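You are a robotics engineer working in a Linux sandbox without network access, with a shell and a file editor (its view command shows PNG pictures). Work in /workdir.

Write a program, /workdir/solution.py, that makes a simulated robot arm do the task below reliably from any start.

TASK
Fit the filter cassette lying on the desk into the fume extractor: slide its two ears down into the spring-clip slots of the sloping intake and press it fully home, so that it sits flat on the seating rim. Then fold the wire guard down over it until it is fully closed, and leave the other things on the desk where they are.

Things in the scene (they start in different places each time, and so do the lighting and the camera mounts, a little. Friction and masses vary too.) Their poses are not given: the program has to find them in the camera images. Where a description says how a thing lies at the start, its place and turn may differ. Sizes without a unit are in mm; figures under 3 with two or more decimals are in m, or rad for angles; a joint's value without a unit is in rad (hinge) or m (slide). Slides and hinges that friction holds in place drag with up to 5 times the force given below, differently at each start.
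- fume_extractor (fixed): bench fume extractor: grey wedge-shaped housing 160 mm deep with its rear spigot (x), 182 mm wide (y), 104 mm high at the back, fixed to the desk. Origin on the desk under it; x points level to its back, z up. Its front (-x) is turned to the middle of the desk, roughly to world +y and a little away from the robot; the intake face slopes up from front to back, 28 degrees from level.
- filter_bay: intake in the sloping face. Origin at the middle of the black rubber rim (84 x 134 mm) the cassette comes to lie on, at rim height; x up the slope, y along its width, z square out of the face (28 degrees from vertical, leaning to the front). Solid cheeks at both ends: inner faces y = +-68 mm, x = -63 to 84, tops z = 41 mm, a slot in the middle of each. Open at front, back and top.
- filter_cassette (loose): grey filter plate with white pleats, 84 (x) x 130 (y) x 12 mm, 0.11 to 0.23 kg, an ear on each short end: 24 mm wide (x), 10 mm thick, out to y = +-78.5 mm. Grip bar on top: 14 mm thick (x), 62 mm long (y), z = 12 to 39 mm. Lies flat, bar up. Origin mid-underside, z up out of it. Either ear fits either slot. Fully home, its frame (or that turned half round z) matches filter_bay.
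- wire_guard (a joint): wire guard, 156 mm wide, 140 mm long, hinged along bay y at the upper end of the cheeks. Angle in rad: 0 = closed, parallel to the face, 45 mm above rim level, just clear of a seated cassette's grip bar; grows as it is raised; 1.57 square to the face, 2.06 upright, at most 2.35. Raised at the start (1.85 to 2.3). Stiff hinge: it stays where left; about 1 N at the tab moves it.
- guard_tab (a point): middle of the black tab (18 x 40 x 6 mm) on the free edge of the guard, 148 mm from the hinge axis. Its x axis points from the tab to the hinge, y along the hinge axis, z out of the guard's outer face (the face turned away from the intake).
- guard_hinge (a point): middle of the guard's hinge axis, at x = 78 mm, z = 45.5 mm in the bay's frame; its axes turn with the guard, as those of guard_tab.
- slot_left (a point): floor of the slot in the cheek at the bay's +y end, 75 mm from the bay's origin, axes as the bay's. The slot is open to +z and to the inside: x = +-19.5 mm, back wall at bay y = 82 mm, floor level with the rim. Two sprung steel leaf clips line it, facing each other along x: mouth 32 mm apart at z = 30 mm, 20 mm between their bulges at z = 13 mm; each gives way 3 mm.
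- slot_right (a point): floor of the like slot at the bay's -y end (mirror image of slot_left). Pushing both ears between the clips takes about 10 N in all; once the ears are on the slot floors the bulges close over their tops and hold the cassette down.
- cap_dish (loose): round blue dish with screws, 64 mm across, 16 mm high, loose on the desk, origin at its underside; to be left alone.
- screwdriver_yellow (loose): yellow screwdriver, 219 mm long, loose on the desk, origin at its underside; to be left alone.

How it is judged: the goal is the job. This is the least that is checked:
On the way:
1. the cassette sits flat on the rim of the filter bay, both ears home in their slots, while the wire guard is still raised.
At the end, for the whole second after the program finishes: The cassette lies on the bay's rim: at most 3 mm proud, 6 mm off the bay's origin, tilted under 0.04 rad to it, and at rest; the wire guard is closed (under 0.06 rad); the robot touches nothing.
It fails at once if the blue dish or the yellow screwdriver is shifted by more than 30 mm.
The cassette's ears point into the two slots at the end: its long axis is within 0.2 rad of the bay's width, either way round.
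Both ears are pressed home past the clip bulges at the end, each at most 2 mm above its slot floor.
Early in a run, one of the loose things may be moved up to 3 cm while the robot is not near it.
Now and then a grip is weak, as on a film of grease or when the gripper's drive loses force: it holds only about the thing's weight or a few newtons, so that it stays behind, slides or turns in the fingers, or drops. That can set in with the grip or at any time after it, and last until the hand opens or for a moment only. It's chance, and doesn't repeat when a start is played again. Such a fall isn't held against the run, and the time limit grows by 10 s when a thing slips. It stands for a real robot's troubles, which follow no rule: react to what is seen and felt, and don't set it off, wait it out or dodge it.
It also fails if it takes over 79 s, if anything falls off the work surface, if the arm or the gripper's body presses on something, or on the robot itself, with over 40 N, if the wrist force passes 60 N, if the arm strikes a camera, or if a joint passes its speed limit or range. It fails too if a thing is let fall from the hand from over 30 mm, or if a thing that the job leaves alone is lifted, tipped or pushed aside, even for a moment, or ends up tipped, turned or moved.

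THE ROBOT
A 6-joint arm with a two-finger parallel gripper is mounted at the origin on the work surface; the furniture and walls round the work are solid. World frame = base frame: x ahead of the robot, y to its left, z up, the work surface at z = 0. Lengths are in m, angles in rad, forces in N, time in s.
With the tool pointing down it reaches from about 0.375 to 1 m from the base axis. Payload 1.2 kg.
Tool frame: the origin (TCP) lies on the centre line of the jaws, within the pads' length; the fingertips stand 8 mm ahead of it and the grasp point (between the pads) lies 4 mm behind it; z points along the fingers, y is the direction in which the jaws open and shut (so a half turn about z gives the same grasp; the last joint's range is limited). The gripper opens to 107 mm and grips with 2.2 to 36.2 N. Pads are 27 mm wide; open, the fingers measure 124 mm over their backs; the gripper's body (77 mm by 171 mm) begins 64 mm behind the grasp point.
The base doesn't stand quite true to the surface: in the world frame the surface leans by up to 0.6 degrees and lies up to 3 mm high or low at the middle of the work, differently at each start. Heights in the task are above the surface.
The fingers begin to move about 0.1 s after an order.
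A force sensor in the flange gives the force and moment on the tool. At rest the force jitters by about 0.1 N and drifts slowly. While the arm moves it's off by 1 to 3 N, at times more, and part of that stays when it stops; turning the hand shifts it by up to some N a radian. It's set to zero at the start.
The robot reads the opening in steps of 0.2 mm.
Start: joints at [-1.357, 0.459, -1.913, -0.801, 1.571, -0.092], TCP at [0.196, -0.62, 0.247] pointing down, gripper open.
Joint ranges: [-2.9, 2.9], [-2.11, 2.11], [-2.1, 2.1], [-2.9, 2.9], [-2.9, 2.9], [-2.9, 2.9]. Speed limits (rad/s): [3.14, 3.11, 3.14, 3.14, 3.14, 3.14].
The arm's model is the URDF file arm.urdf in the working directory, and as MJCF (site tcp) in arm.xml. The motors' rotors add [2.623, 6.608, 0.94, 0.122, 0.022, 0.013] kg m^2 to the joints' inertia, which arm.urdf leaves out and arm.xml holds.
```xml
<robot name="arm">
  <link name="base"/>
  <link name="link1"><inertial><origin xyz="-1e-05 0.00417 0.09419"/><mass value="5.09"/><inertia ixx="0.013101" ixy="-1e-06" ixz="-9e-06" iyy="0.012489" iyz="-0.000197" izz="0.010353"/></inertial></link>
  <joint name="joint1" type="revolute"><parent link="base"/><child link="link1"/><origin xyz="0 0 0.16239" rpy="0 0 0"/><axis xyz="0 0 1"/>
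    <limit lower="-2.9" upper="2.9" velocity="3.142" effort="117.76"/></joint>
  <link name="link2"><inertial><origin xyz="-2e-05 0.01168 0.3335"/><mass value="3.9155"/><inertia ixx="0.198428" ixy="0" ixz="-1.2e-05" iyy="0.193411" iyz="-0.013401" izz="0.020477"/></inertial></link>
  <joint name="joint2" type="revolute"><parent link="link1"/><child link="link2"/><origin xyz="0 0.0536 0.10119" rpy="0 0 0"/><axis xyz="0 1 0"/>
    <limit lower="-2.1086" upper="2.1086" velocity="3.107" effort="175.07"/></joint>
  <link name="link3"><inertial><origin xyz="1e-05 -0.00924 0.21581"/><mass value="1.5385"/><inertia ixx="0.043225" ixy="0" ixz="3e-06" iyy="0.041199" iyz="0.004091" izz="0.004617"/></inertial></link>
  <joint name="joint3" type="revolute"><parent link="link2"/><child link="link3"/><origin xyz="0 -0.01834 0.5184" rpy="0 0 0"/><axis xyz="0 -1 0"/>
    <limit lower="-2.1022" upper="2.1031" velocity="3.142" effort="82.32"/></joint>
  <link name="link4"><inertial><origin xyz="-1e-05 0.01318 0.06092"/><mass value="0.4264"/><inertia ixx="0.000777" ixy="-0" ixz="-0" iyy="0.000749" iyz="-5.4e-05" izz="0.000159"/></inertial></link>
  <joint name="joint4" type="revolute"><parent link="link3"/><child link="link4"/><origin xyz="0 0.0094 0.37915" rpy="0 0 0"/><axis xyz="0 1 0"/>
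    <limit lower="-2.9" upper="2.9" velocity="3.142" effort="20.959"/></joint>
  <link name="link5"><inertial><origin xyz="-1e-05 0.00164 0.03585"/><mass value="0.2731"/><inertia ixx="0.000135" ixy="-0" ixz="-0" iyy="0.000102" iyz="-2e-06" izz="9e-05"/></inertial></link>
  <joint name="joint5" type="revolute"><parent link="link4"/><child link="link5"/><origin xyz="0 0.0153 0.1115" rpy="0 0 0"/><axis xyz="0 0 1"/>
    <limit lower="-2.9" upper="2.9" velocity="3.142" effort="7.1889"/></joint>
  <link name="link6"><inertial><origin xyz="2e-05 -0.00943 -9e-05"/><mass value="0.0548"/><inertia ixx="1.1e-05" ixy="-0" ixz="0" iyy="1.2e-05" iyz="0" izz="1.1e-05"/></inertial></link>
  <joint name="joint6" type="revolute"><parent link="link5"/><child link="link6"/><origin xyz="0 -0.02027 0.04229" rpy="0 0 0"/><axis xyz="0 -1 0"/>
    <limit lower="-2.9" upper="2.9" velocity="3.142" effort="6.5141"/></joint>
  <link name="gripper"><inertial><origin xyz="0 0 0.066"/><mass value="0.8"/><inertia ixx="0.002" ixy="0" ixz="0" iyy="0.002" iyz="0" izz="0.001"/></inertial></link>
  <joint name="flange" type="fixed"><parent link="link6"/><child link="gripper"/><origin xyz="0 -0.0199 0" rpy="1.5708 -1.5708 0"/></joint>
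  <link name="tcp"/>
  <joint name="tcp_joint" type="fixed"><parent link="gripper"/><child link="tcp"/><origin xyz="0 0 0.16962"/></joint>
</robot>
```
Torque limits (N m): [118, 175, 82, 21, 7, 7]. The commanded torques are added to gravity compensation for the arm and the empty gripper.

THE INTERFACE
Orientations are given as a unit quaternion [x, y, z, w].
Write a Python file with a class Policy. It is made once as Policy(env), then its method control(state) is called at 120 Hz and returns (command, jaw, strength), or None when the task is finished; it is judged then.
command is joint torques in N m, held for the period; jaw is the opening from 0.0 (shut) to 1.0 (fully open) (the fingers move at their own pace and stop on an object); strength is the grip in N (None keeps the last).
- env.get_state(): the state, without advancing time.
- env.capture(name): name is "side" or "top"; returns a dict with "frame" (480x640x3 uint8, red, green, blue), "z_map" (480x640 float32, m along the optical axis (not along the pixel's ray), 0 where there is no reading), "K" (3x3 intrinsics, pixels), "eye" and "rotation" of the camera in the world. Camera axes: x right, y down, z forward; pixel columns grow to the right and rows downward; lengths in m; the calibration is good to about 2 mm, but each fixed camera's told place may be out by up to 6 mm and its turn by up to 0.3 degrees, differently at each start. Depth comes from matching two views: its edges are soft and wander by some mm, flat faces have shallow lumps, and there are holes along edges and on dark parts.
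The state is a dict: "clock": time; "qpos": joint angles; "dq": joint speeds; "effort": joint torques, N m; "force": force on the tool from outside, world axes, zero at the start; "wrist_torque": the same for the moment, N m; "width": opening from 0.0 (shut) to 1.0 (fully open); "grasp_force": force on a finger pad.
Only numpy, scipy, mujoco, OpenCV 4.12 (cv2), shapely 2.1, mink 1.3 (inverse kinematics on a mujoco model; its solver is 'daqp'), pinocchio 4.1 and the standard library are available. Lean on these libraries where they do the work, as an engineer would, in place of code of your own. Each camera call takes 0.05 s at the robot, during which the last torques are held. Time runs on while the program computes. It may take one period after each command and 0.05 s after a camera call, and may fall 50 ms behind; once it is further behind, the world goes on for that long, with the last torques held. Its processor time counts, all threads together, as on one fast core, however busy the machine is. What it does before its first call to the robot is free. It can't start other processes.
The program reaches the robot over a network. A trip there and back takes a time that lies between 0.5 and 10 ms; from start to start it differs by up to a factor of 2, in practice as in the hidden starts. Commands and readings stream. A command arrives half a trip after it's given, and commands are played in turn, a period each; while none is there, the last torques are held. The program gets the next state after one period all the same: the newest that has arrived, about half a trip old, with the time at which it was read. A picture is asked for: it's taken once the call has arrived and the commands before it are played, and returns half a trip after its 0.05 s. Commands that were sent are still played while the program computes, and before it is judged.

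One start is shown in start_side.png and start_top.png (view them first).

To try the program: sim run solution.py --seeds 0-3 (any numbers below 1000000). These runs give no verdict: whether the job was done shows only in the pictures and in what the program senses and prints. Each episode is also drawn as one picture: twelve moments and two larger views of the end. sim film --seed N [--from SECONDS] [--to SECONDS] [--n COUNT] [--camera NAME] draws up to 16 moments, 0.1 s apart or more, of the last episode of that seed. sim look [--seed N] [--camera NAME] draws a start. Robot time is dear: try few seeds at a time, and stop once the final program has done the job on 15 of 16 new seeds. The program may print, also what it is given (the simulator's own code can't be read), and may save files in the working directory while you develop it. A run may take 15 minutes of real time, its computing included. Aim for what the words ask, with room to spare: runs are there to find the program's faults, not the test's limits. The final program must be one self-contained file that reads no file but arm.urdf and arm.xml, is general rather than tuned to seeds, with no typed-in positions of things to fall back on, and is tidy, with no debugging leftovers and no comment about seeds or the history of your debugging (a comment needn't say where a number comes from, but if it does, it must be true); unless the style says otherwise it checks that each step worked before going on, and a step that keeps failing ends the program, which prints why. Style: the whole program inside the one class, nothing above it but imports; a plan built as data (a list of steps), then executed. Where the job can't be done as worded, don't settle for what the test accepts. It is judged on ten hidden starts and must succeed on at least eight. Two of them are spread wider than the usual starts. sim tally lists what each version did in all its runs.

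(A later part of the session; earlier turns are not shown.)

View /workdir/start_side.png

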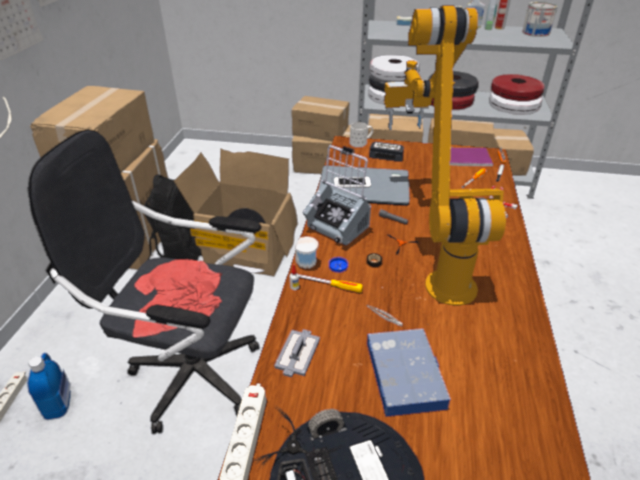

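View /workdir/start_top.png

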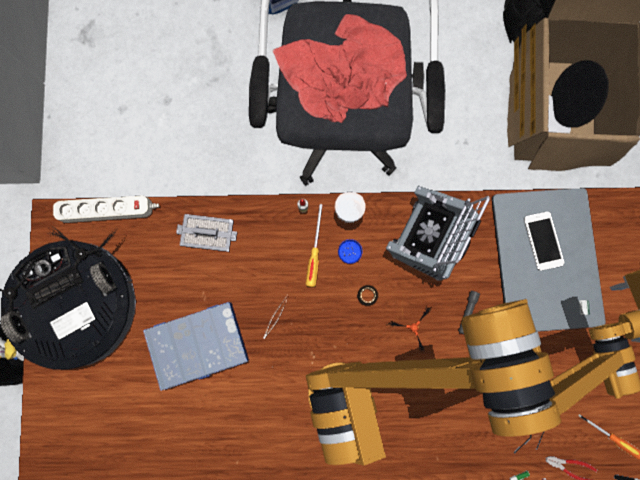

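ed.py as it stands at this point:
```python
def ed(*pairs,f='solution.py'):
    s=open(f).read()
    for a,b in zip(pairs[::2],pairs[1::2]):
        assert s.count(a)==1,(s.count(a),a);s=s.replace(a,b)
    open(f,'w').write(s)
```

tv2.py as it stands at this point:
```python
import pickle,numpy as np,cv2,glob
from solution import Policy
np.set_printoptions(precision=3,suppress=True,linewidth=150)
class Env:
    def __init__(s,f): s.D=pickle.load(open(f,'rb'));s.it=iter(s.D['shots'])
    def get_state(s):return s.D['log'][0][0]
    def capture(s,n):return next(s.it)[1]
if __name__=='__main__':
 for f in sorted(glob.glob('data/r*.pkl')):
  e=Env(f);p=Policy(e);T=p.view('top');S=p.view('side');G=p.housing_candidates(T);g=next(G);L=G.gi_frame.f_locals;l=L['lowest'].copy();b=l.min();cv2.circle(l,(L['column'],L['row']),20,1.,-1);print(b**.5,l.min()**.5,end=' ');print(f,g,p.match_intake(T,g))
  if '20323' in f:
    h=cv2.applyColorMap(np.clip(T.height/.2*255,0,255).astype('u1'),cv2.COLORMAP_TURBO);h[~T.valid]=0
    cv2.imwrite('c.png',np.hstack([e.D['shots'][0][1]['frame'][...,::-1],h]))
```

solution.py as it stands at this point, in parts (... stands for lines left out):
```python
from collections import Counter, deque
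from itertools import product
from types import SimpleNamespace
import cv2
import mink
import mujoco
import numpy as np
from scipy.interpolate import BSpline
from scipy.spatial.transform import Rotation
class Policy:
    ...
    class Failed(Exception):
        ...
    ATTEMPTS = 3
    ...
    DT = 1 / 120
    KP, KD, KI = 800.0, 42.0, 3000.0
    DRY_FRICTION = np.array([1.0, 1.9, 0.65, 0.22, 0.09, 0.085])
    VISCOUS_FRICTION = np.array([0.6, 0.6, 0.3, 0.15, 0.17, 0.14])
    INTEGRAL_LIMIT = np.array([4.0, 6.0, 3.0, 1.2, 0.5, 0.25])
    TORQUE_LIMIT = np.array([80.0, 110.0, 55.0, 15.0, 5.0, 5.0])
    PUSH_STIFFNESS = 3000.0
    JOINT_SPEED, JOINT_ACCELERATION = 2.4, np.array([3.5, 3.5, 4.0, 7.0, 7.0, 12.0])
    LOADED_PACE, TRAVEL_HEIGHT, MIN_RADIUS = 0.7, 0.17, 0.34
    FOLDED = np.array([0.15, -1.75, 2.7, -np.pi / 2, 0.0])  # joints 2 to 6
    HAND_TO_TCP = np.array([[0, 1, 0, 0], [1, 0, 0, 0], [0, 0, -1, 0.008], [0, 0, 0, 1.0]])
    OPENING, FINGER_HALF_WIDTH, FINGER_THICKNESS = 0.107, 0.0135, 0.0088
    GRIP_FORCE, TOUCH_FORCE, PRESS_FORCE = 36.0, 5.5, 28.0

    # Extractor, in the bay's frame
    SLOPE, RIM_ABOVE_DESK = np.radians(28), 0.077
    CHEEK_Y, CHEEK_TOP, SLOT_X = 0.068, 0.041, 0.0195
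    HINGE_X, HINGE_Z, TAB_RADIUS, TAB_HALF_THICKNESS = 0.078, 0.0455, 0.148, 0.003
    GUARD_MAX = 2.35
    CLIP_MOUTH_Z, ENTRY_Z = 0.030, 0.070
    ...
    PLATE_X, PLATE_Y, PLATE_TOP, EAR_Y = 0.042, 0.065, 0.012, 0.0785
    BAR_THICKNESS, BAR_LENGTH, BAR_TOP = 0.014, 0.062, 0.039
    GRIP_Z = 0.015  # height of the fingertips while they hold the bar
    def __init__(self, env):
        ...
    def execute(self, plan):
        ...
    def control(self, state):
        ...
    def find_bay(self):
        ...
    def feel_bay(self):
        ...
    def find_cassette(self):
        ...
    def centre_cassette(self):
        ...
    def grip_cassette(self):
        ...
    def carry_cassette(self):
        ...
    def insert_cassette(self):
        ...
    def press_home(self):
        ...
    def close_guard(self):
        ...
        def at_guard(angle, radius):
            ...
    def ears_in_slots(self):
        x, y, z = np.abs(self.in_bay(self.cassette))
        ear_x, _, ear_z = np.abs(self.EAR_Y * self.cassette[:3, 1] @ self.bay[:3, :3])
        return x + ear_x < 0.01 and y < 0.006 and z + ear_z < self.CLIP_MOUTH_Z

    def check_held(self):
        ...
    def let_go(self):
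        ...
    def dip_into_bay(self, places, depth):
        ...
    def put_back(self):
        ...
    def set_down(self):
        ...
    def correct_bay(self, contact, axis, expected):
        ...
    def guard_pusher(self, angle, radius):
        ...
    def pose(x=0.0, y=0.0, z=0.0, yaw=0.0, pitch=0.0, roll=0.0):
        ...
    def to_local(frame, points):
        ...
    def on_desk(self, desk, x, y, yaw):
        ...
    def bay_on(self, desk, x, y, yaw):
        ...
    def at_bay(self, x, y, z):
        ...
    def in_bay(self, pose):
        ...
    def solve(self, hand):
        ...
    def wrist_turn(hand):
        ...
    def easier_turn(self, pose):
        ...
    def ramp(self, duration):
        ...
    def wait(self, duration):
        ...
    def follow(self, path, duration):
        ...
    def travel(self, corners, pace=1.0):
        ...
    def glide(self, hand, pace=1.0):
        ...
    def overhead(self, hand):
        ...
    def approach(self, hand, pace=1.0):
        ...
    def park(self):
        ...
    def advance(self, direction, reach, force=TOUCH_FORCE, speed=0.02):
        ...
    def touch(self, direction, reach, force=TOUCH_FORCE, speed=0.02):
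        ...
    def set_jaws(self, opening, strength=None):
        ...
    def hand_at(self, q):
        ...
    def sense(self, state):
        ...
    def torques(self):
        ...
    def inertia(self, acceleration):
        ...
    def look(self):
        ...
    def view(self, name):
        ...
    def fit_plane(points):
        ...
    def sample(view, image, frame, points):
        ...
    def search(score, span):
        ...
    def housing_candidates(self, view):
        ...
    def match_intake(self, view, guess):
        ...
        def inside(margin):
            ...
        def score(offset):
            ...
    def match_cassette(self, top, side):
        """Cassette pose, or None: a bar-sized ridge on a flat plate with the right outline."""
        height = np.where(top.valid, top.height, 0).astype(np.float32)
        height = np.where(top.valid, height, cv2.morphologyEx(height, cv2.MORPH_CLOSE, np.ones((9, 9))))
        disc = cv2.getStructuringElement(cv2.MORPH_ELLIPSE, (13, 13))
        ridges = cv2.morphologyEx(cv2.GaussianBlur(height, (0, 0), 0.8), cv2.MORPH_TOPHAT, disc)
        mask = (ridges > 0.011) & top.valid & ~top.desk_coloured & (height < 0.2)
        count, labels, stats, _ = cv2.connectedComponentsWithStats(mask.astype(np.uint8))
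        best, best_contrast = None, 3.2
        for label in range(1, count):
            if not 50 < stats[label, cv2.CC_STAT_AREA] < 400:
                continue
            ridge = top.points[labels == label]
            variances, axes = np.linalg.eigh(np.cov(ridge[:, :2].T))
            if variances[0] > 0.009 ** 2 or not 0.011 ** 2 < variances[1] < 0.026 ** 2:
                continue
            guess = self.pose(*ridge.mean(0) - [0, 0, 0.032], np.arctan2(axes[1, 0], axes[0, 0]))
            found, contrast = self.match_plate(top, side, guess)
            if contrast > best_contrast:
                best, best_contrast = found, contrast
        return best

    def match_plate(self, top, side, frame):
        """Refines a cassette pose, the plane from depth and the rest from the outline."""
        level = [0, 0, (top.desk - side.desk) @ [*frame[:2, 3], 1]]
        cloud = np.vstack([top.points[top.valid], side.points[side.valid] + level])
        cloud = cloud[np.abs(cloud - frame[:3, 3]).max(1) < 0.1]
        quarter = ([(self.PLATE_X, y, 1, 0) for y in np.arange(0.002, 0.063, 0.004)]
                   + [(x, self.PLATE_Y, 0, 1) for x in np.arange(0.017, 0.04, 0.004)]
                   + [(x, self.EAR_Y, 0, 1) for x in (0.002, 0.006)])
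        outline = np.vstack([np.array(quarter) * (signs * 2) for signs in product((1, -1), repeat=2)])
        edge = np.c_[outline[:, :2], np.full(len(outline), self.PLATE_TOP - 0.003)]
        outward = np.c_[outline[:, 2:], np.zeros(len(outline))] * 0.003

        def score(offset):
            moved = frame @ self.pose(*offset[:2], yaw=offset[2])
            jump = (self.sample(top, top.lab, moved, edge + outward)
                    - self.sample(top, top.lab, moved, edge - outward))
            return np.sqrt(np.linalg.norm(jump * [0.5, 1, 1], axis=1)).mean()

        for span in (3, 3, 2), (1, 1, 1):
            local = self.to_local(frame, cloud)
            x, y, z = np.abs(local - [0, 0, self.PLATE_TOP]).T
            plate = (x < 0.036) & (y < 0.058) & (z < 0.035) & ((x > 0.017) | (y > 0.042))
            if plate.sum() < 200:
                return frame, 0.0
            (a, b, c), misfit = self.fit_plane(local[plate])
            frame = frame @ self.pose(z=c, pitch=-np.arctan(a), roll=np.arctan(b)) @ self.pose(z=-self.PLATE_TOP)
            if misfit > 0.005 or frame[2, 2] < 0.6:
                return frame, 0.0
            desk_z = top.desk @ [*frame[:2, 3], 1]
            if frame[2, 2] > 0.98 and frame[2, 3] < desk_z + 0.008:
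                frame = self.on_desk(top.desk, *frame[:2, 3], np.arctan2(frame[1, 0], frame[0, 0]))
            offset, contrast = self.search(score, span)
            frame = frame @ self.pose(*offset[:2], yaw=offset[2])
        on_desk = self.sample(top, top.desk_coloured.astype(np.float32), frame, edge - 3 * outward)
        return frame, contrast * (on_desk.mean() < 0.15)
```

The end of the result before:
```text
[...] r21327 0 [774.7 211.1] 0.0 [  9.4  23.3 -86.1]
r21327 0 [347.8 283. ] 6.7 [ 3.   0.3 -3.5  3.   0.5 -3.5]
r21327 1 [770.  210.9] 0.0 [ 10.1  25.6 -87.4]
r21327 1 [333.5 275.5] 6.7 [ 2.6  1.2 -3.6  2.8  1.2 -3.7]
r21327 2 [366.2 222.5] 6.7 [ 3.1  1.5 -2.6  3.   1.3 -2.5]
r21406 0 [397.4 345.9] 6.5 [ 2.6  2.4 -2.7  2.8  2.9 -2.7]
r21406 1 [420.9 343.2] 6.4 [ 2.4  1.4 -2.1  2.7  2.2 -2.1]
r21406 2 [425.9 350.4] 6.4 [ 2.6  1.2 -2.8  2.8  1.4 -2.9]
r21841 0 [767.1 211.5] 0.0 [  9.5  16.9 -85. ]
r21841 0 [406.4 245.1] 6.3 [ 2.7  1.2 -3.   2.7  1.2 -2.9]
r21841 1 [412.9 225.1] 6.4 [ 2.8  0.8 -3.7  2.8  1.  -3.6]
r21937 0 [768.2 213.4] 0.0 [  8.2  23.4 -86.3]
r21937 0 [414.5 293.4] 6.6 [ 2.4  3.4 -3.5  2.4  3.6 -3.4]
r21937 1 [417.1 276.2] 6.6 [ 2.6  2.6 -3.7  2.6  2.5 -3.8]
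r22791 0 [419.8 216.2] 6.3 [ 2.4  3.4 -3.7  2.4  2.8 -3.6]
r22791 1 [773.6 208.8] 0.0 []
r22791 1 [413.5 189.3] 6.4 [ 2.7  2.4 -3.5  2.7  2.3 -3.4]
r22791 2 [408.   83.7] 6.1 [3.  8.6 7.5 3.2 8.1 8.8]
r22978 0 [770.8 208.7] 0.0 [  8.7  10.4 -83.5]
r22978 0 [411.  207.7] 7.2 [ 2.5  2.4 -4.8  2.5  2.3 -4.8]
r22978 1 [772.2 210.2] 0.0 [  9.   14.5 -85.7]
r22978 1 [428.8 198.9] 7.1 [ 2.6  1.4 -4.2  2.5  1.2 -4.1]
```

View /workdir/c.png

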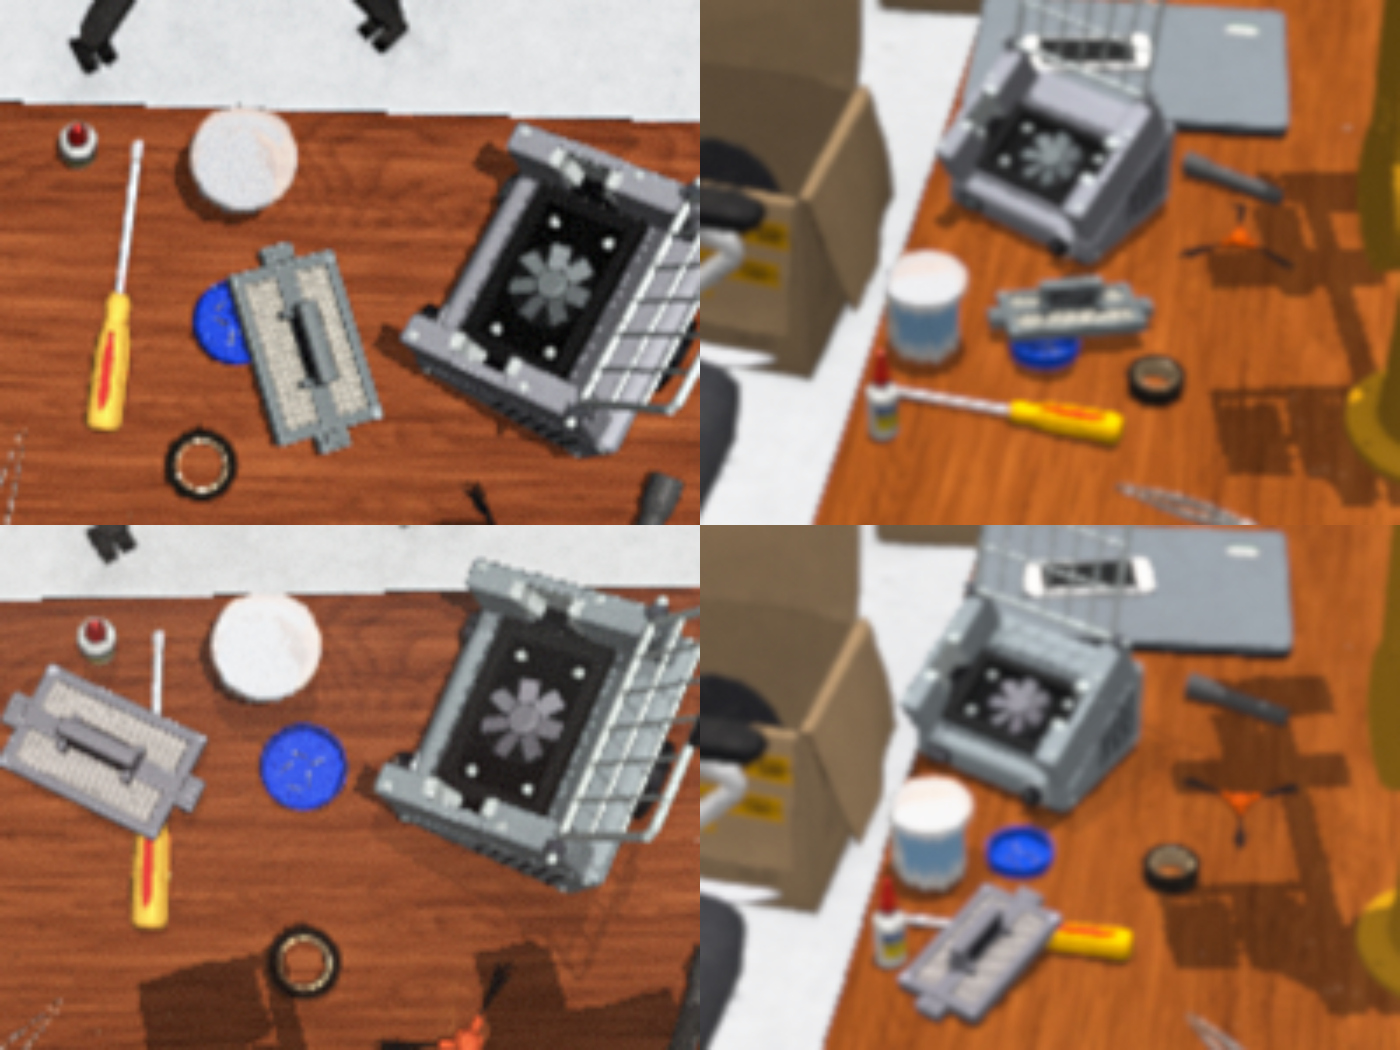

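```bash
cd /workdir; python - <<'E'
from ed import ed
ed("misfit > 0.005","misfit > 0.0065","frame[2, 2] > 0.98 and frame[2, 3] < desk_z + 0.008","frame[2, 2] > 0.99 and frame[2, 3] < desk_z + 0.003")
E
cat > f2.py <<'E'

B2=Policy
class Policy(B2):
    done=False
    def insert_cassette(s):
        if s.done: yield from B2.insert_cassette(s);return
        s.done=True
        yield from s.advance(-s.bay[:3,2],.048,9,.03);yield from s.let_go();raise s.Failed('test')
    def find_cassette(s):
        yield from B2.find_cassette(s)
        s.marks.append('<tilt %.0f bay %s>'%(np.degrees(np.arccos(s.cassette[2,2])),s.in_bay(s.cassette)*1e3))
    def match_plate(s,*a):
        r=B2.match_plate(s,*a)
        if r[1]:s.marks.append('%.1f'%r[1])
        return r
E
cat solution.py wrap.py f2.py > dev.py; sim run dev.py --seeds 14-15
```

```text
seed 14: ran (46.44 s, 1.29 s of it while the program computed)
  peaks (forces smoothed over 0.04 s; joint_speed as a share of its limit): {'wrist_N': 26.81, 'joint_speed': 0.77}
  printed:
    29.3 s: insert_cassette failed: test
    Cassette seated and guard closed.
    find_b@0.0 feel_b@0.2 [-40.   78.5  38.1] [-40.   55.6  35. ] [-4.7 62.5 35. ] find_c@13.8 6.7 <tilt 0 bay [-562.4  -42.5  211.9]> centre@13.9 C[ 0.   0.  12.3] grip_c@20.0 carry_@23.1 insert@26.2 find_c@29.3 3.3 <tilt 29 bay [-1.9 -0.2 14.1]> press_@32.2 [-0.  -0.  12.1] close_@37.6 [-53.8   0.   48.3] end 45.0 data/r18840.pkl {'top': array([ 2.5, -5.1,  0.2]), 'side': array([ -4. , -10.2,   0.4])}
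seed 15: ran (47.33 s, 1.35 s of it while the program computed)
  peaks (forces smoothed over 0.04 s; joint_speed as a share of its limit): {'wrist_N': 26.5, 'joint_speed': 0.77}
  printed:
    29.8 s: insert_cassette failed: test
    Cassette seated and guard closed.
    find_b@0.0 feel_b@0.2 [-40.   78.5  39.4] [-40.   61.5  35. ] [-8.6 62.5 35. ] find_c@14.2 6.6 2.6 <tilt 1 bay [-448.8 -269.2  152.4]> centre@14.3 C[-0.  -0.  10.6] grip_c@20.6 carry_@23.6 insert@26.7 find_c@29.8 3.4 2.6 <tilt 27 bay [-7.5  2.5 14.4]> press_@32.8 [-0.  -0.  11.8] close_@38.5 [-53.8   0.   48. ] end 45.9 data/r19635.pkl {'top': array([ 4. , -2.6, -1.4]), 'side': array([  5.6, -12.3,   0.5])}
seed 14 drawn, picture: /workdir/pics/film_28_14.png
seed 15 drawn, picture: /workdir/pics/film_28_15.png
2 run
```

```bash
cd /workdir; cat > tv4.py <<'E'
from tv2 import *
np.set_printoptions(precision=1);R=[]
for f in sorted(glob.glob('data/r*.pkl')):
    e=Env(f);p=Policy(e);p.camera_shift=e.D['shift'];mp=p.match_plate
    def w(T,S,g):
        r=mp(T,S,g)
        if r[1]>0:
            x,y,z=p.to_local(r[0],T.points[T.valid]).T;b=(abs(x)<.014)&(abs(y)<.031)&(abs(z)<.07)
            R.append((r[1],np.percentile(z[b],80)*1e3 if b.any() else 0,*r[0][:3,3]*1e3))
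        return r
    p.match_plate=w
    for k in range(len(e.D['shots'])//6):
        if p.match_cassette(p.view('top'),p.view('side')) is None:print(f,k,'NONE')
R=np.array(sorted(R));print(R[R[:,0]<5]);print(R[R[:,0]>5].min(0),R[R[:,0]>5].max(0))
E
python tv4.py
```

```text
[[   2.2   42.5  192.8  776.1   54.7]
 [   2.5   48.3  170.6  779.1   65.6]
 [   2.6   53.2  195.8  797.7   51.3]
 [   2.6   46.9  161.7  771.9   60.3]
 [   2.6   53.9  195.9  799.2   50.3]
 [   2.6   50.7  195.7  799.9   50.3]
 [   2.6   42.2  163.   774.9   65.5]
 [   2.6   47.5  164.3  773.2   60.7]
 [   2.6   44.3  163.4  773.2   59.6]
 [   2.7   52.7  174.7  780.    63.9]
 [   2.9   38.   184.2  774.3   51.9]
 [   2.9   34.   185.9  773.9   52.7]
 [   2.9   43.5  183.5  776.    50.4]
 [   2.9   46.9  180.2  780.8   49.5]
 [   3.    47.8  189.5  782.8   50.3]
 [   3.    45.6  190.1  780.7   52.8]
 [   3.3   38.5  404.2 -264.6   89.6]
 [   3.4   37.2  424.8 -206.9   81.8]]
[   6.    28.1  333.5 -130.7   -3.7] [  7.2  36.3 458.1 358.7   9.8]
```

```bash
cd /workdir; python - <<'E'
from ed import ed
ed("None, 3.2","None, 2.6","x + ear_x < 0.01 and y < 0.006","x + ear_x < self.SLOT_X and y < 0.01",
"""            variances, axes =""","""            if np.linalg.norm(ridge.mean(0)[:2]) > self.MAX_RADIUS:
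                continue
            variances, axes =""",
"    LOADED_PACE, TRAVEL_HEIGHT, MIN_RADIUS = 0.7, 0.17, 0.34\n","    LOADED_PACE, TRAVEL_HEIGHT = 0.7, 0.17\n    MIN_RADIUS, MAX_RADIUS = 0.34, 0.72  # working range with the wrist folded\n",
"""            frame = frame @ self.pose(z=c, pitch=-np.arctan(a), roll=np.arctan(b)) @ self.pose(z=-self.PLATE_TOP)
""","""            plate_top = frame @ self.pose(z=c, pitch=-np.arctan(a), roll=np.arctan(b))
            frame = plate_top @ self.pose(z=-self.PLATE_TOP)
""","""        on_desk = self.sample(top, top.desk_coloured""","""        desk_inside = self.sample(top, top.desk_coloured""","(on_desk.mean()","(desk_inside.mean()")
E
sed -n 1,275p solution.py; sim run solution.py --seeds 100-103
```

```text
from collections import Counter, deque
from itertools import product
from types import SimpleNamespace

import cv2
import mink
import mujoco
import numpy as np
from scipy.interpolate import BSpline
from scipy.spatial.transform import Rotation


class Policy:
    """Fits the filter cassette into the fume extractor and closes the guard.

    The cameras are good to about a centimetre and the fit needs 3 mm, so each
    thing is found by sight and then located by touch.

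    Poses are 4x4 matrices, lengths in m. The "hand" frame lies between the
    fingertips, x along the jaws' travel and z back towards the wrist. Steps and
    motions are generators that yield once per control period.
    """

    class Failed(Exception):
        """A step did not have its intended effect."""

    ATTEMPTS = 3

    # Arm and gripper
    DT = 1 / 120
    KP, KD, KI = 800.0, 42.0, 3000.0
    DRY_FRICTION = np.array([1.0, 1.9, 0.65, 0.22, 0.09, 0.085])
    VISCOUS_FRICTION = np.array([0.6, 0.6, 0.3, 0.15, 0.17, 0.14])
    INTEGRAL_LIMIT = np.array([4.0, 6.0, 3.0, 1.2, 0.5, 0.25])
    TORQUE_LIMIT = np.array([80.0, 110.0, 55.0, 15.0, 5.0, 5.0])
    PUSH_STIFFNESS = 3000.0
    JOINT_SPEED, JOINT_ACCELERATION = 2.4, np.array([3.5, 3.5, 4.0, 7.0, 7.0, 12.0])
    LOADED_PACE, TRAVEL_HEIGHT = 0.7, 0.17
    MIN_RADIUS, MAX_RADIUS = 0.34, 0.72  # working range with the wrist folded
    FOLDED = np.array([0.15, -1.75, 2.7, -np.pi / 2, 0.0])  # joints 2 to 6
    HAND_TO_TCP = np.array([[0, 1, 0, 0], [1, 0, 0, 0], [0, 0, -1, 0.008], [0, 0, 0, 1.0]])
    OPENING, FINGER_HALF_WIDTH, FINGER_THICKNESS = 0.107, 0.0135, 0.0088
    GRIP_FORCE, TOUCH_FORCE, PRESS_FORCE = 36.0, 5.5, 28.0

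    # Extractor, in the bay's frame
    SLOPE, RIM_ABOVE_DESK = np.radians(28), 0.077
    CHEEK_Y, CHEEK_TOP, SLOT_X = 0.068, 0.041, 0.0195
    HINGE_X, HINGE_Z, TAB_RADIUS, TAB_HALF_THICKNESS = 0.078, 0.0455, 0.148, 0.003
    GUARD_MAX = 2.35
    CLIP_MOUTH_Z, ENTRY_Z = 0.030, 0.070

    # Cassette, in its own frame
    PLATE_X, PLATE_Y, PLATE_TOP, EAR_Y = 0.042, 0.065, 0.012, 0.0785
    BAR_THICKNESS, BAR_LENGTH, BAR_TOP = 0.014, 0.062, 0.039
    GRIP_Z = 0.015  # height of the fingertips while they hold the bar

    def __init__(self, env):
        self.env = env
        self.model = mujoco.MjModel.from_xml_path("arm.xml")
        self.model.opt.gravity[:] = 0
        self.data = mujoco.MjData(self.model)
        self.ik_state = mink.Configuration(self.model)
        self.ik_task = mink.FrameTask("tcp", "site", position_cost=1.0, orientation_cost=0.05)
        self.ik_limits = [mink.ConfigurationLimit(self.model, min_distance_from_limits=0.03)]
        cv2.setNumThreads(1)

        self.forces = deque(maxlen=12)
        self.sense(env.get_state())
        self.q_ref = self.state["qpos"].copy()
        self.last_q_ref, self.last_dq_ref = self.q_ref, np.zeros(6)
        self.integral = np.zeros(6)
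        self.parked = np.r_[self.q_ref[0], self.FOLDED]
        self.soft_axis = None
        self.resting = False
        self.jaw, self.strength = self.OPENING, self.GRIP_FORCE

        self.camera_shift = {"top": np.zeros(3), "side": np.zeros(3)}
        self.bay_seen = {}
        self.bay_guess = self.bay = self.cassette = self.free_spot = None

        # Each row: the step, where to resume if its check fails, and when to skip it.
        plan = [
            (self.find_bay, self.find_bay, None),
            (self.feel_bay, self.feel_bay, None),
            (self.find_cassette, self.find_cassette, None),
            (self.centre_cassette, self.find_cassette, self.ears_in_slots),
            (self.grip_cassette, self.find_cassette, self.ears_in_slots),
            (self.carry_cassette, self.find_cassette, self.ears_in_slots),
            (self.insert_cassette, self.find_cassette, self.ears_in_slots),
            (self.press_home, self.find_cassette, None),
            (self.close_guard, self.close_guard, None),
        ]
        self.program = self.execute(plan)

    def execute(self, plan):
        steps = [row[0] for row in plan]
        failures = Counter()
        index = 0
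        while index < len(plan):
            step, resume, needless = plan[index]
            try:
                if not (needless and needless()):
                    yield from step()
                index += 1
            except self.Failed as reason:
                print(f"{self.state['clock']:.1f} s: {step.__name__} failed: {reason}")
                failures[step] += 1
                if failures[step] == self.ATTEMPTS:
                    print(f"Giving up: {step.__name__} keeps failing.")
                    return
                index = steps.index(resume)
        print("Cassette seated and guard closed.")

    def control(self, state):
        self.sense(state)
        try:
            next(self.program)
        except StopIteration:
            return None
        return self.torques(), self.jaw / self.OPENING, self.strength

    # ------------------------------------------------------------------ steps

    def find_bay(self):
        top, side = yield from self.look()
        for guess in self.housing_candidates(top):
            in_top, match = self.match_intake(top, guess)
            if match > 0.6:
                break
        else:
            raise self.Failed("the extractor's intake is not in sight")
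        in_side, _ = self.match_intake(side, in_top)
        self.bay_seen = {"top": self.bay_on(top.desk, *in_top), "side": self.bay_on(side.desk, *in_side)}
        x, y, _ = np.average([in_top, in_side], axis=0, weights=[2, 1])
        self.bay_guess = self.bay_on((top.desk + side.desk) / 2, x, y, in_top[2])

    def feel_bay(self):
        """Touches the far cheek's top, its inner face and its slot's front wall."""
        if self.q_ref[4] > 0:
            # The work is too near the base for the outstretched wrist.
            yield from self.travel([self.parked])
        self.jaw, self.bay = 0.0, self.bay_guess.copy()
        x, top, inside = -0.040, self.CHEEK_TOP, self.CHEEK_TOP - 0.006
        face_y = self.CHEEK_Y - self.FINGER_HALF_WIDTH
        slot_y = face_y + 0.008

        yield from self.approach(self.at_bay(x, self.EAR_Y, top + 0.018))
        contact = yield from self.touch(-self.bay[:3, 2], 0.036)
        self.correct_bay(contact, 2, top)

        yield from self.glide(contact @ self.pose(z=0.004))
        yield from self.dip_into_bay([(x, face_y - gap) for gap in (0.014, 0.024)], inside)
        contact = yield from self.touch(self.bay[:3, 1], 0.034)
        self.correct_bay(contact, 1, face_y)

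        yield from self.glide(self.at_bay(x, face_y - 0.004, top + 0.004))
        yield from self.dip_into_bay([(offset, slot_y) for offset in (0, -0.012, 0.012)], inside)
        contact = yield from self.touch(-self.bay[:3, 0], 0.032)
        self.correct_bay(contact, 0, self.FINGER_THICKNESS - self.SLOT_X)
        yield from self.glide(self.at_bay(-0.004, slot_y, top + 0.012))

        for name, seen in self.bay_seen.items():
            self.camera_shift[name] = self.bay[:3, 3] - seen[:3, 3]

    def find_cassette(self):
        found = None
        if self.cassette is None:
            found = self.match_cassette(*(yield from self.look()))
        if found is None:
            yield from self.park()
            found = self.match_cassette(*(yield from self.look()))
        if found is None:
            raise self.Failed("no cassette lying bar up is in sight")
        self.cassette = self.easier_turn(found)
        if self.free_spot is None:
            self.free_spot = self.cassette

    def centre_cassette(self):
        """Feels the plate's height and pinches the bar's ends to centre it lengthwise."""
        self.jaw = 0.1
        astride = self.easier_turn(self.cassette @ self.pose(yaw=np.pi / 2))
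        yield from self.approach(astride @ self.pose(z=self.BAR_TOP + 0.014))
        contact = yield from self.touch(-astride[:3, 2], 0.065, speed=0.03)
        too_high = self.to_local(astride, contact[:3, 3])[2] > self.BAR_TOP - 0.008
        yield from self.glide(contact @ self.pose(z=self.GRIP_Z - self.PLATE_TOP))
        if too_high:
            raise self.Failed("the fingers stopped short of the plate")
        yield from self.set_jaws(0.045, 15.0)
        yield from self.wait(0.2)
        span, centred = self.width, self.hand
        yield from self.set_jaws(0.09)
        if abs(span - self.BAR_LENGTH) > 0.004:
            raise self.Failed("the bar's ends are not between the fingers")
        self.cassette = self.easier_turn(centred @ self.pose(z=-self.GRIP_Z, yaw=np.pi / 2))

    def grip_cassette(self):
        """Turns the jaws across the bar, grips it and tries the grip with a short lift."""
        grip, up = self.cassette @ self.pose(z=self.GRIP_Z), self.pose(z=0.028)
        yield from self.travel([self.solve(hand) for hand in (self.hand @ up, grip @ up, grip)])
        yield from self.set_jaws(0.0, self.GRIP_FORCE)
        self.check_held()
        yield from self.glide(grip @ up, self.LOADED_PACE)
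        yield from self.wait(0.15)
        self.check_held()
        squeeze = self.state["grasp_force"]
        if squeeze < self.GRIP_FORCE / 2:
            yield from self.set_down()
            raise self.Failed(f"the grip is only {squeeze:.1f} N")

    def carry_cassette(self):
        yield from self.approach(self.at_bay(0, 0, self.GRIP_Z + self.ENTRY_Z), self.LOADED_PACE)
        self.check_held()

    def insert_cassette(self):
        """Lowers the ears lightly into the clips' mouths, then pushes them through."""
        down = -self.bay[:3, 2]
        blocked = yield from self.advance(down, self.ENTRY_Z - self.CLIP_MOUTH_Z, 9.0, 0.03)
        self.check_held()
        if blocked is not None:
            yield from self.put_back()
            raise self.Failed("the ears did not enter the slots")
        yield from self.touch(down, self.CLIP_MOUTH_Z + 0.02, self.PRESS_FORCE, 0.025)
        yield from self.let_go()

    def press_home(self):
        """Presses on the plate beside both ears, which also measures how it sits."""
        astride = self.easier_turn(self.bay @ self.pose(yaw=np.pi / 2))
        above = astride @ self.pose(z=0.052)
        self.jaw = 0.088
        yield from self.approach(above)
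        contact = yield from self.touch(-self.bay[:3, 2], 0.06, self.PRESS_FORCE, 0.03)
        proud = self.in_bay(contact)[2] - self.PLATE_TOP
        yield from self.glide(above)
        if not -0.003 < proud < 0.0015:
            raise self.Failed(f"the plate is {proud * 1000:.1f} mm off its seated height")

    def close_guard(self):
        """Reaches over the guard and sweeps its tab round the hinge to the stop."""
        self.jaw = 0.0
        sideways = self.easier_turn(self.bay @ self.pose(yaw=np.pi / 2))
        turn = np.linalg.inv(self.bay) @ sideways
        behind, nearly_shut = self.GUARD_MAX + 0.07, 0.08
        on_tab, clear = self.TAB_RADIUS - 0.002, self.TAB_RADIUS + 0.06

        def at_guard(angle, radius):
            return self.guard_pusher(angle, radius) @ turn

        over = [(1.0, clear), (1.7, clear), (behind, clear), (behind, on_tab)]
        yield from self.travel([self.solve(at_guard(*place)) for place in over])
        yield from self.follow(lambda u: at_guard(behind + u * (nearly_shut - behind), on_tab), 4.0)
        contact = yield from self.touch(-self.bay[:3, 2], 0.025, 10.0)
        gap = self.in_bay(contact)[2] - self.HINGE_Z - self.TAB_HALF_THICKNESS
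        yield from self.glide(contact @ self.pose(z=0.06))
        if abs(gap) > 0.004:
            raise self.Failed(f"the tab stopped {gap * 1000:.1f} mm off its closed height")
        yield from self.wait(0.2)

    # ---------------------------------------------------- parts of the steps

    def ears_in_slots(self):
        x, y, z = np.abs(self.in_bay(self.cassette))
        ear_x, _, ear_z = np.abs(self.EAR_Y * self.cassette[:3, 1] @ self.bay[:3, :3])
        return x + ear_x < self.SLOT_X and y < 0.01 and z + ear_z < self.CLIP_MOUTH_Z

    def check_held(self):
        if abs(self.width - self.BAR_THICKNESS) > self.BAR_THICKNESS / 2:
            raise self.Failed("the bar is not in the grip")

    def let_go(self):
        """Opens and draws back together, so that the fingertips don't scrape the plate."""
        self.jaw = self.BAR_THICKNESS + 0.006
        yield from self.wait(0.1)
        yield from self.glide(self.hand_at(self.q_ref) @ self.pose(z=0.005))
        yield from self.set_jaws(0.045)
        yield from self.glide(self.hand_at(self.q_ref) @ self.pose(z=0.04))
seed 100: ran (43.69 s, 0.9 s of it while the program computed)
  peaks (forces smoothed over 0.04 s; joint_speed as a share of its limit): {'wrist_N': 26.22, 'joint_speed': 0.77}
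  printed:
    Cassette seated and guard closed.
seed 101: ran (43.49 s, 0.82 s of it while the program computed)
  peaks (forces smoothed over 0.04 s; joint_speed as a share of its limit): {'wrist_N': 26.64, 'joint_speed': 0.77}
  printed:
    Cassette seated and guard closed.
seed 102: ran (43.65 s, 0.9 s of it while the program computed)
  peaks (forces smoothed over 0.04 s; joint_speed as a share of its limit): {'wrist_N': 26.82, 'joint_speed': 0.77}
  printed:
    Cassette seated and guard closed.
seed 103: ran (43.25 s, 0.95 s of it while the program computed)
  peaks (forces smoothed over 0.04 s; joint_speed as a share of its limit): {'wrist_N': 26.69, 'joint_speed': 0.77}
  printed:
    Cassette seated and guard closed.
seed 100 drawn, picture: /workdir/pics/film_32_100.png
seed 101 drawn, picture: /workdir/pics/film_32_101.png
seed 102 drawn, picture: /workdir/pics/film_32_102.png
seed 103 drawn, picture: /workdir/pics/film_32_103.png
4 run
```

```bash
cd /workdir; sim run solution.py --seeds 104-109 | grep -v drawn; sim run solution.py --seeds 110-115 | grep -v drawn; sim tally | tail -n 8; python - <<'E'
import cv2,glob,numpy as np
r=[]
for s in range(100,116):
    im=cv2.imread(glob.glob(f'pics/film_*_{s}.png')[0])[800:1000,840:1000];im=cv2.resize(im,None,fx=2.4,fy=2.4,interpolation=cv2.INTER_CUBIC);cv2.putText(im,str(s),(5,20),0,.7,(0,255,255),2);r.append(im)
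cv2.imwrite('c.png',np.vstack([np.hstack(r[i:i+4]) for i in range(0,16,4)]))
E
```

View /workdir/c.png

```text
seed 104: ran (58.77 s, 1.03 s of it while the program computed)
  peaks (forces smoothed over 0.04 s; joint_speed as a share of its limit): {'wrist_N': 25.86, 'joint_speed': 0.77}
  printed:
    23.6 s: grip_cassette failed: the bar is not in the grip
    Cassette seated and guard closed.
seed 105: ran (43.35 s, 0.88 s of it while the program computed)
  peaks (forces smoothed over 0.04 s; joint_speed as a share of its limit): {'wrist_N': 26.86, 'joint_speed': 0.77}
  printed:
    Cassette seated and guard closed.
seed 106: ran (43.31 s, 0.86 s of it while the program computed)
  peaks (forces smoothed over 0.04 s; joint_speed as a share of its limit): {'wrist_N': 26.36, 'joint_speed': 0.77}
  printed:
    Cassette seated and guard closed.
seed 107: ran (42.38 s, 0.9 s of it while the program computed)
  peaks (forces smoothed over 0.04 s; joint_speed as a share of its limit): {'wrist_N': 27.84, 'joint_speed': 0.77}
  printed:
    Cassette seated and guard closed.
seed 108: ran (42.51 s, 0.83 s of it while the program computed)
  peaks (forces smoothed over 0.04 s; joint_speed as a share of its limit): {'wrist_N': 27.26, 'joint_speed': 0.77}
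  printed:
    Cassette seated and guard closed.
seed 109: ran (43.03 s, 0.88 s of it while the program computed)
  peaks (forces smoothed over 0.04 s; joint_speed as a share of its limit): {'wrist_N': 26.3, 'joint_speed': 0.77}
  printed:
    Cassette seated and guard closed.
6 run
seed 110: ran (44.14 s, 0.81 s of it while the program computed)
  peaks (forces smoothed over 0.04 s; joint_speed as a share of its limit): {'wrist_N': 25.76, 'joint_speed': 0.77}
  printed:
    Cassette seated and guard closed.
seed 111: ran (59.14 s, 1.01 s of it while the program computed)
  peaks (forces smoothed over 0.04 s; joint_speed as a share of its limit): {'wrist_N': 27.07, 'joint_speed': 0.77}
  printed:
    24.9 s: grip_cassette failed: the grip is only 13.8 N
    Cassette seated and guard closed.
seed 112: ran (44.08 s, 0.88 s of it while the program computed)
  peaks (forces smoothed over 0.04 s; joint_speed as a share of its limit): {'wrist_N': 26.7, 'joint_speed': 0.77}
  printed:
    Cassette seated and guard closed.
seed 113: ran (42.81 s, 0.88 s of it while the program computed)
  peaks (forces smoothed over 0.04 s; joint_speed as a share of its limit): {'wrist_N': 27.13, 'joint_speed': 0.77}
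  printed:
    Cassette seated and guard closed.
seed 114: ran (43.73 s, 0.88 s of it while the program computed)
  peaks (forces smoothed over 0.04 s; joint_speed as a share of its limit): {'wrist_N': 26.07, 'joint_speed': 0.77}
  printed:
    Cassette seated and guard closed.
seed 115: ran (42.63 s, 0.83 s of it while the program computed)
  peaks (forces smoothed over 0.04 s; joint_speed as a share of its limit): {'wrist_N': 27.17, 'joint_speed': 0.77}
  printed:
    Cassette seated and guard closed.
6 run
version 8, dev.py: 1 runs, on seeds 8; peak wrist force 26 N, highest fall 28 mm, largest shift of a thing to be left alone 86 mm
version 9, dev.py: 1 runs, on seeds 9; peak wrist force 26 N, highest fall 36 mm, largest shift of a thing to be left alone 0 mm
version 10, dev.py: 1 runs, on seeds 10; peak wrist force 27 N, highest fall 2 mm, largest shift of a thing to be left alone 0 mm
version 11, dev.py: 1 runs, on seeds 11; peak wrist force 4 N, highest fall 38 mm, largest shift of a thing to be left alone 43 mm
version 12, dev.py: 2 runs, on seeds 11,13; peak wrist force 27 N, highest fall 109 mm, largest shift of a thing to be left alone 19 mm
version 13, dev.py: 1 runs, on seeds 12; peak wrist force 26 N, highest fall 56 mm, largest shift of a thing to be left alone 22 mm
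version 14, dev.py: 2 runs, on seeds 14-15; peak wrist force 27 N, highest fall 1 mm, largest shift of a thing to be left alone 0 mm
version 15, solution.py as it stands: 16 runs, on seeds 100-115; peak wrist force 28 N, highest fall 2 mm, largest shift of a thing to be left alone 0 mm
```

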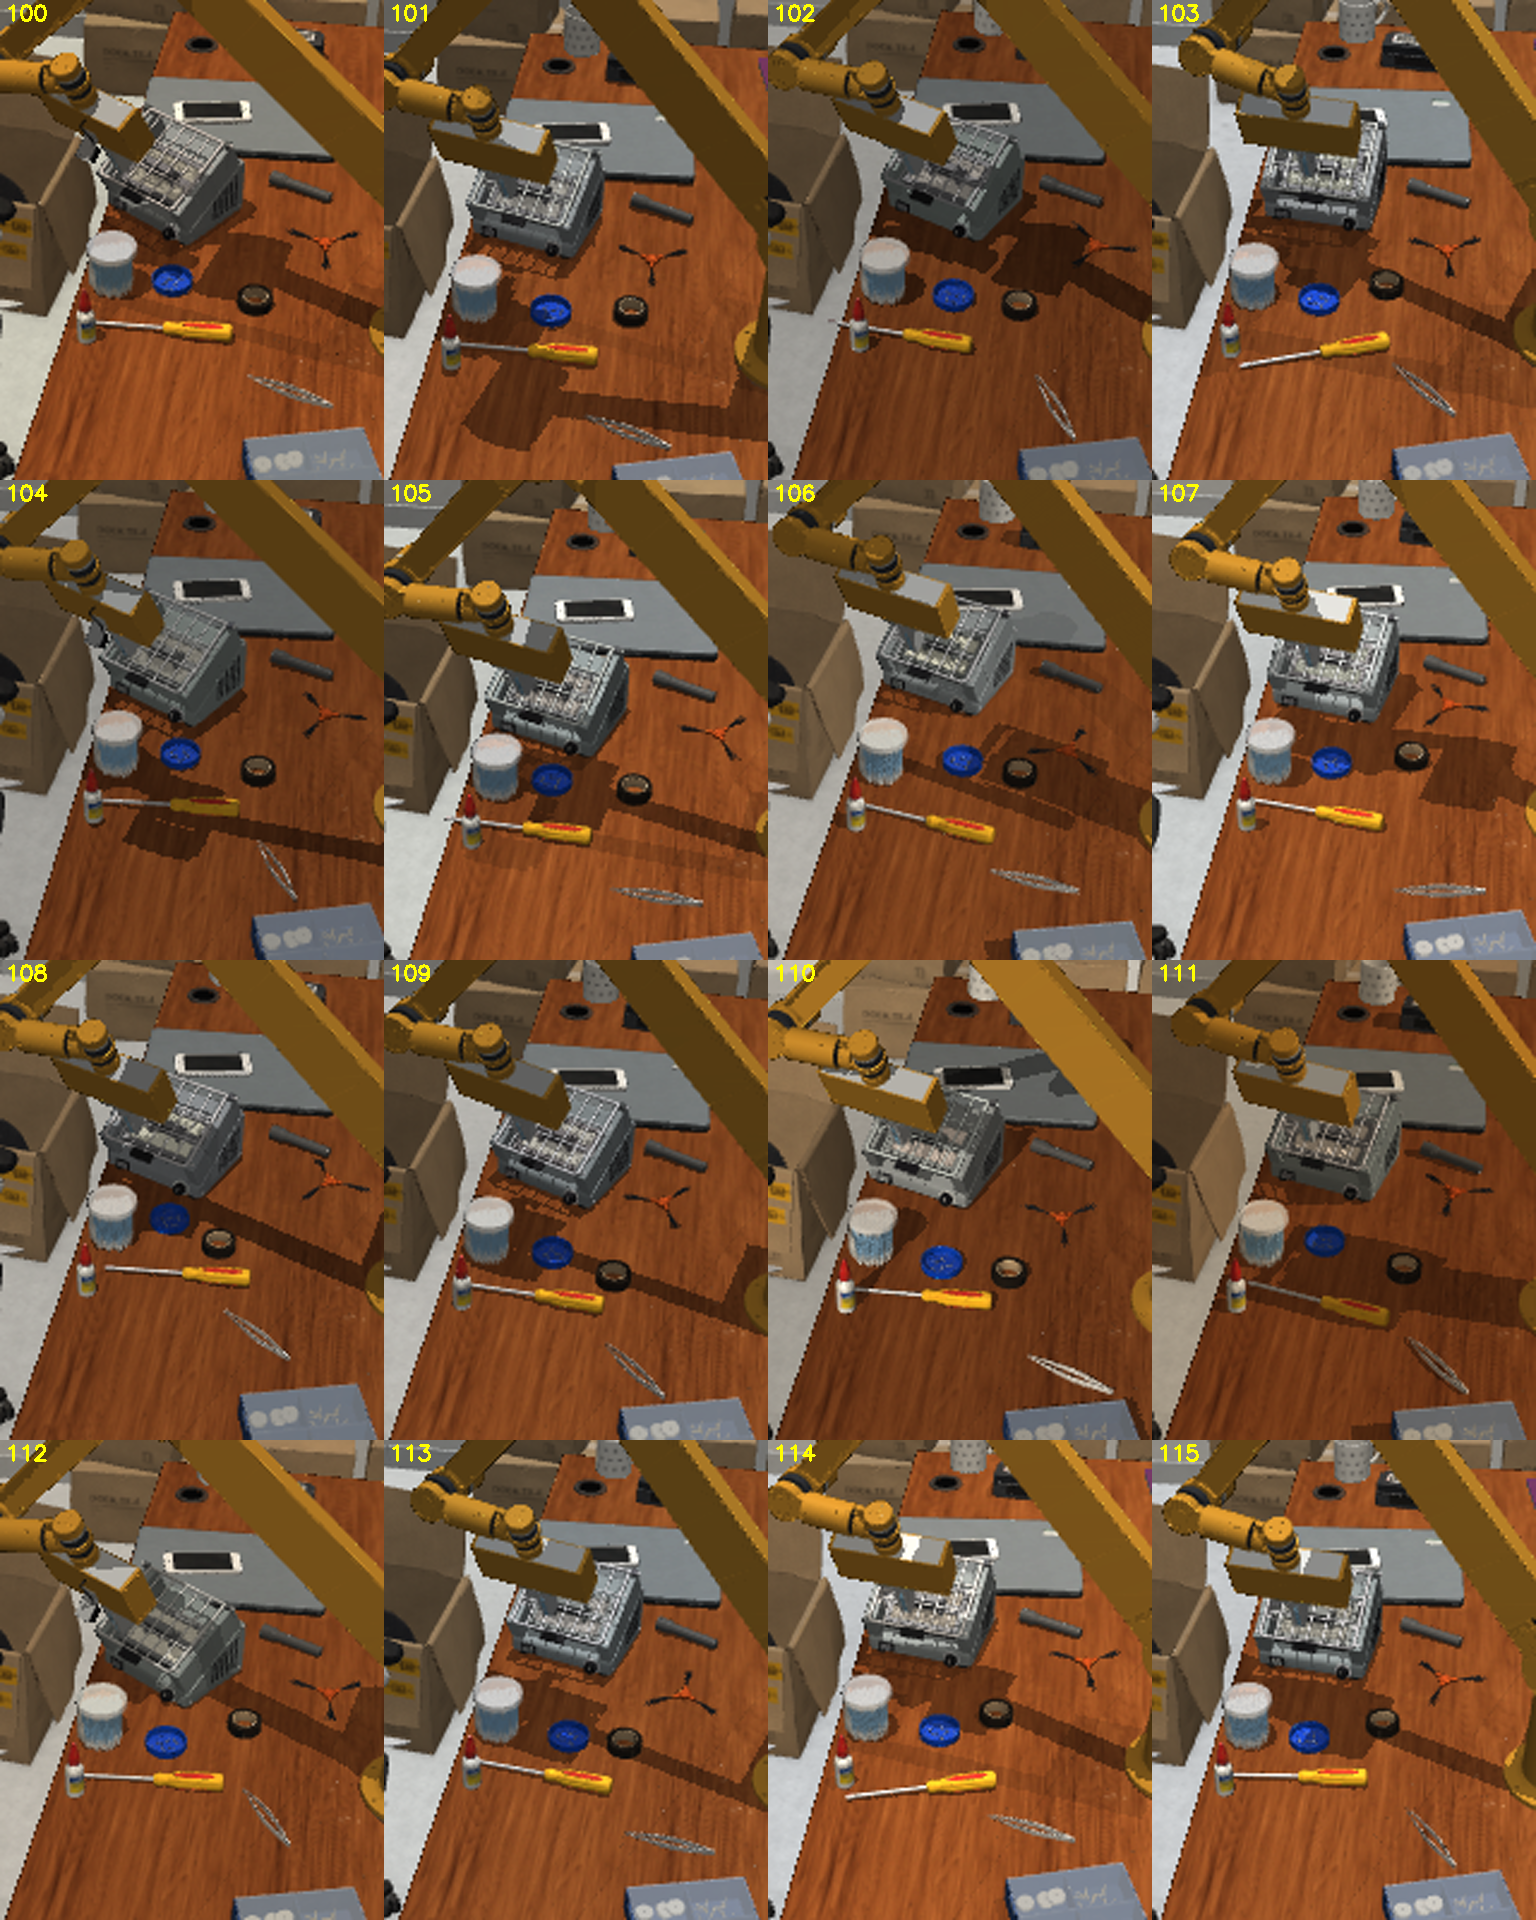

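```bash
cd /workdir; sim tally; grep -nE "^[^ ]|seed|pickle|open\(" solution.py
```

```text
versions 1-3: 8 runs
version 4, dev.py: 3 runs, on seeds 3-5; peak wrist force 30 N, highest fall 0 mm, largest shift of a thing to be left alone 0 mm
version 5, dev.py: 6 runs, on seeds 6-11; peak wrist force 27 N, highest fall 0 mm, largest shift of a thing to be left alone 0 mm
version 6, dev.py: 1 runs, on seeds 6; peak wrist force 27 N, highest fall 0 mm, largest shift of a thing to be left alone 0 mm
version 7, dev.py: 1 runs, on seeds 7; peak wrist force 26 N, highest fall 83 mm, largest shift of a thing to be left alone 0 mm
version 8, dev.py: 1 runs, on seeds 8; peak wrist force 26 N, highest fall 28 mm, largest shift of a thing to be left alone 86 mm
version 9, dev.py: 1 runs, on seeds 9; peak wrist force 26 N, highest fall 36 mm, largest shift of a thing to be left alone 0 mm
version 10, dev.py: 1 runs, on seeds 10; peak wrist force 27 N, highest fall 2 mm, largest shift of a thing to be left alone 0 mm
version 11, dev.py: 1 runs, on seeds 11; peak wrist force 4 N, highest fall 38 mm, largest shift of a thing to be left alone 43 mm
version 12, dev.py: 2 runs, on seeds 11,13; peak wrist force 27 N, highest fall 109 mm, largest shift of a thing to be left alone 19 mm
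version 13, dev.py: 1 runs, on seeds 12; peak wrist force 26 N, highest fall 56 mm, largest shift of a thing to be left alone 22 mm
version 14, dev.py: 2 runs, on seeds 14-15; peak wrist force 27 N, highest fall 1 mm, largest shift of a thing to be left alone 0 mm
version 15, solution.py as it stands: 16 runs, on seeds 100-115; peak wrist force 28 N, highest fall 2 mm, largest shift of a thing to be left alone 0 mm
1:from collections import Counter, deque
2:from itertools import product
3:from types import SimpleNamespace
5:import cv2
6:import mink
7:import mujoco
8:import numpy as np
9:from scipy.interpolate import BSpline
10:from scipy.spatial.transform import Rotation
13:class Policy:
```

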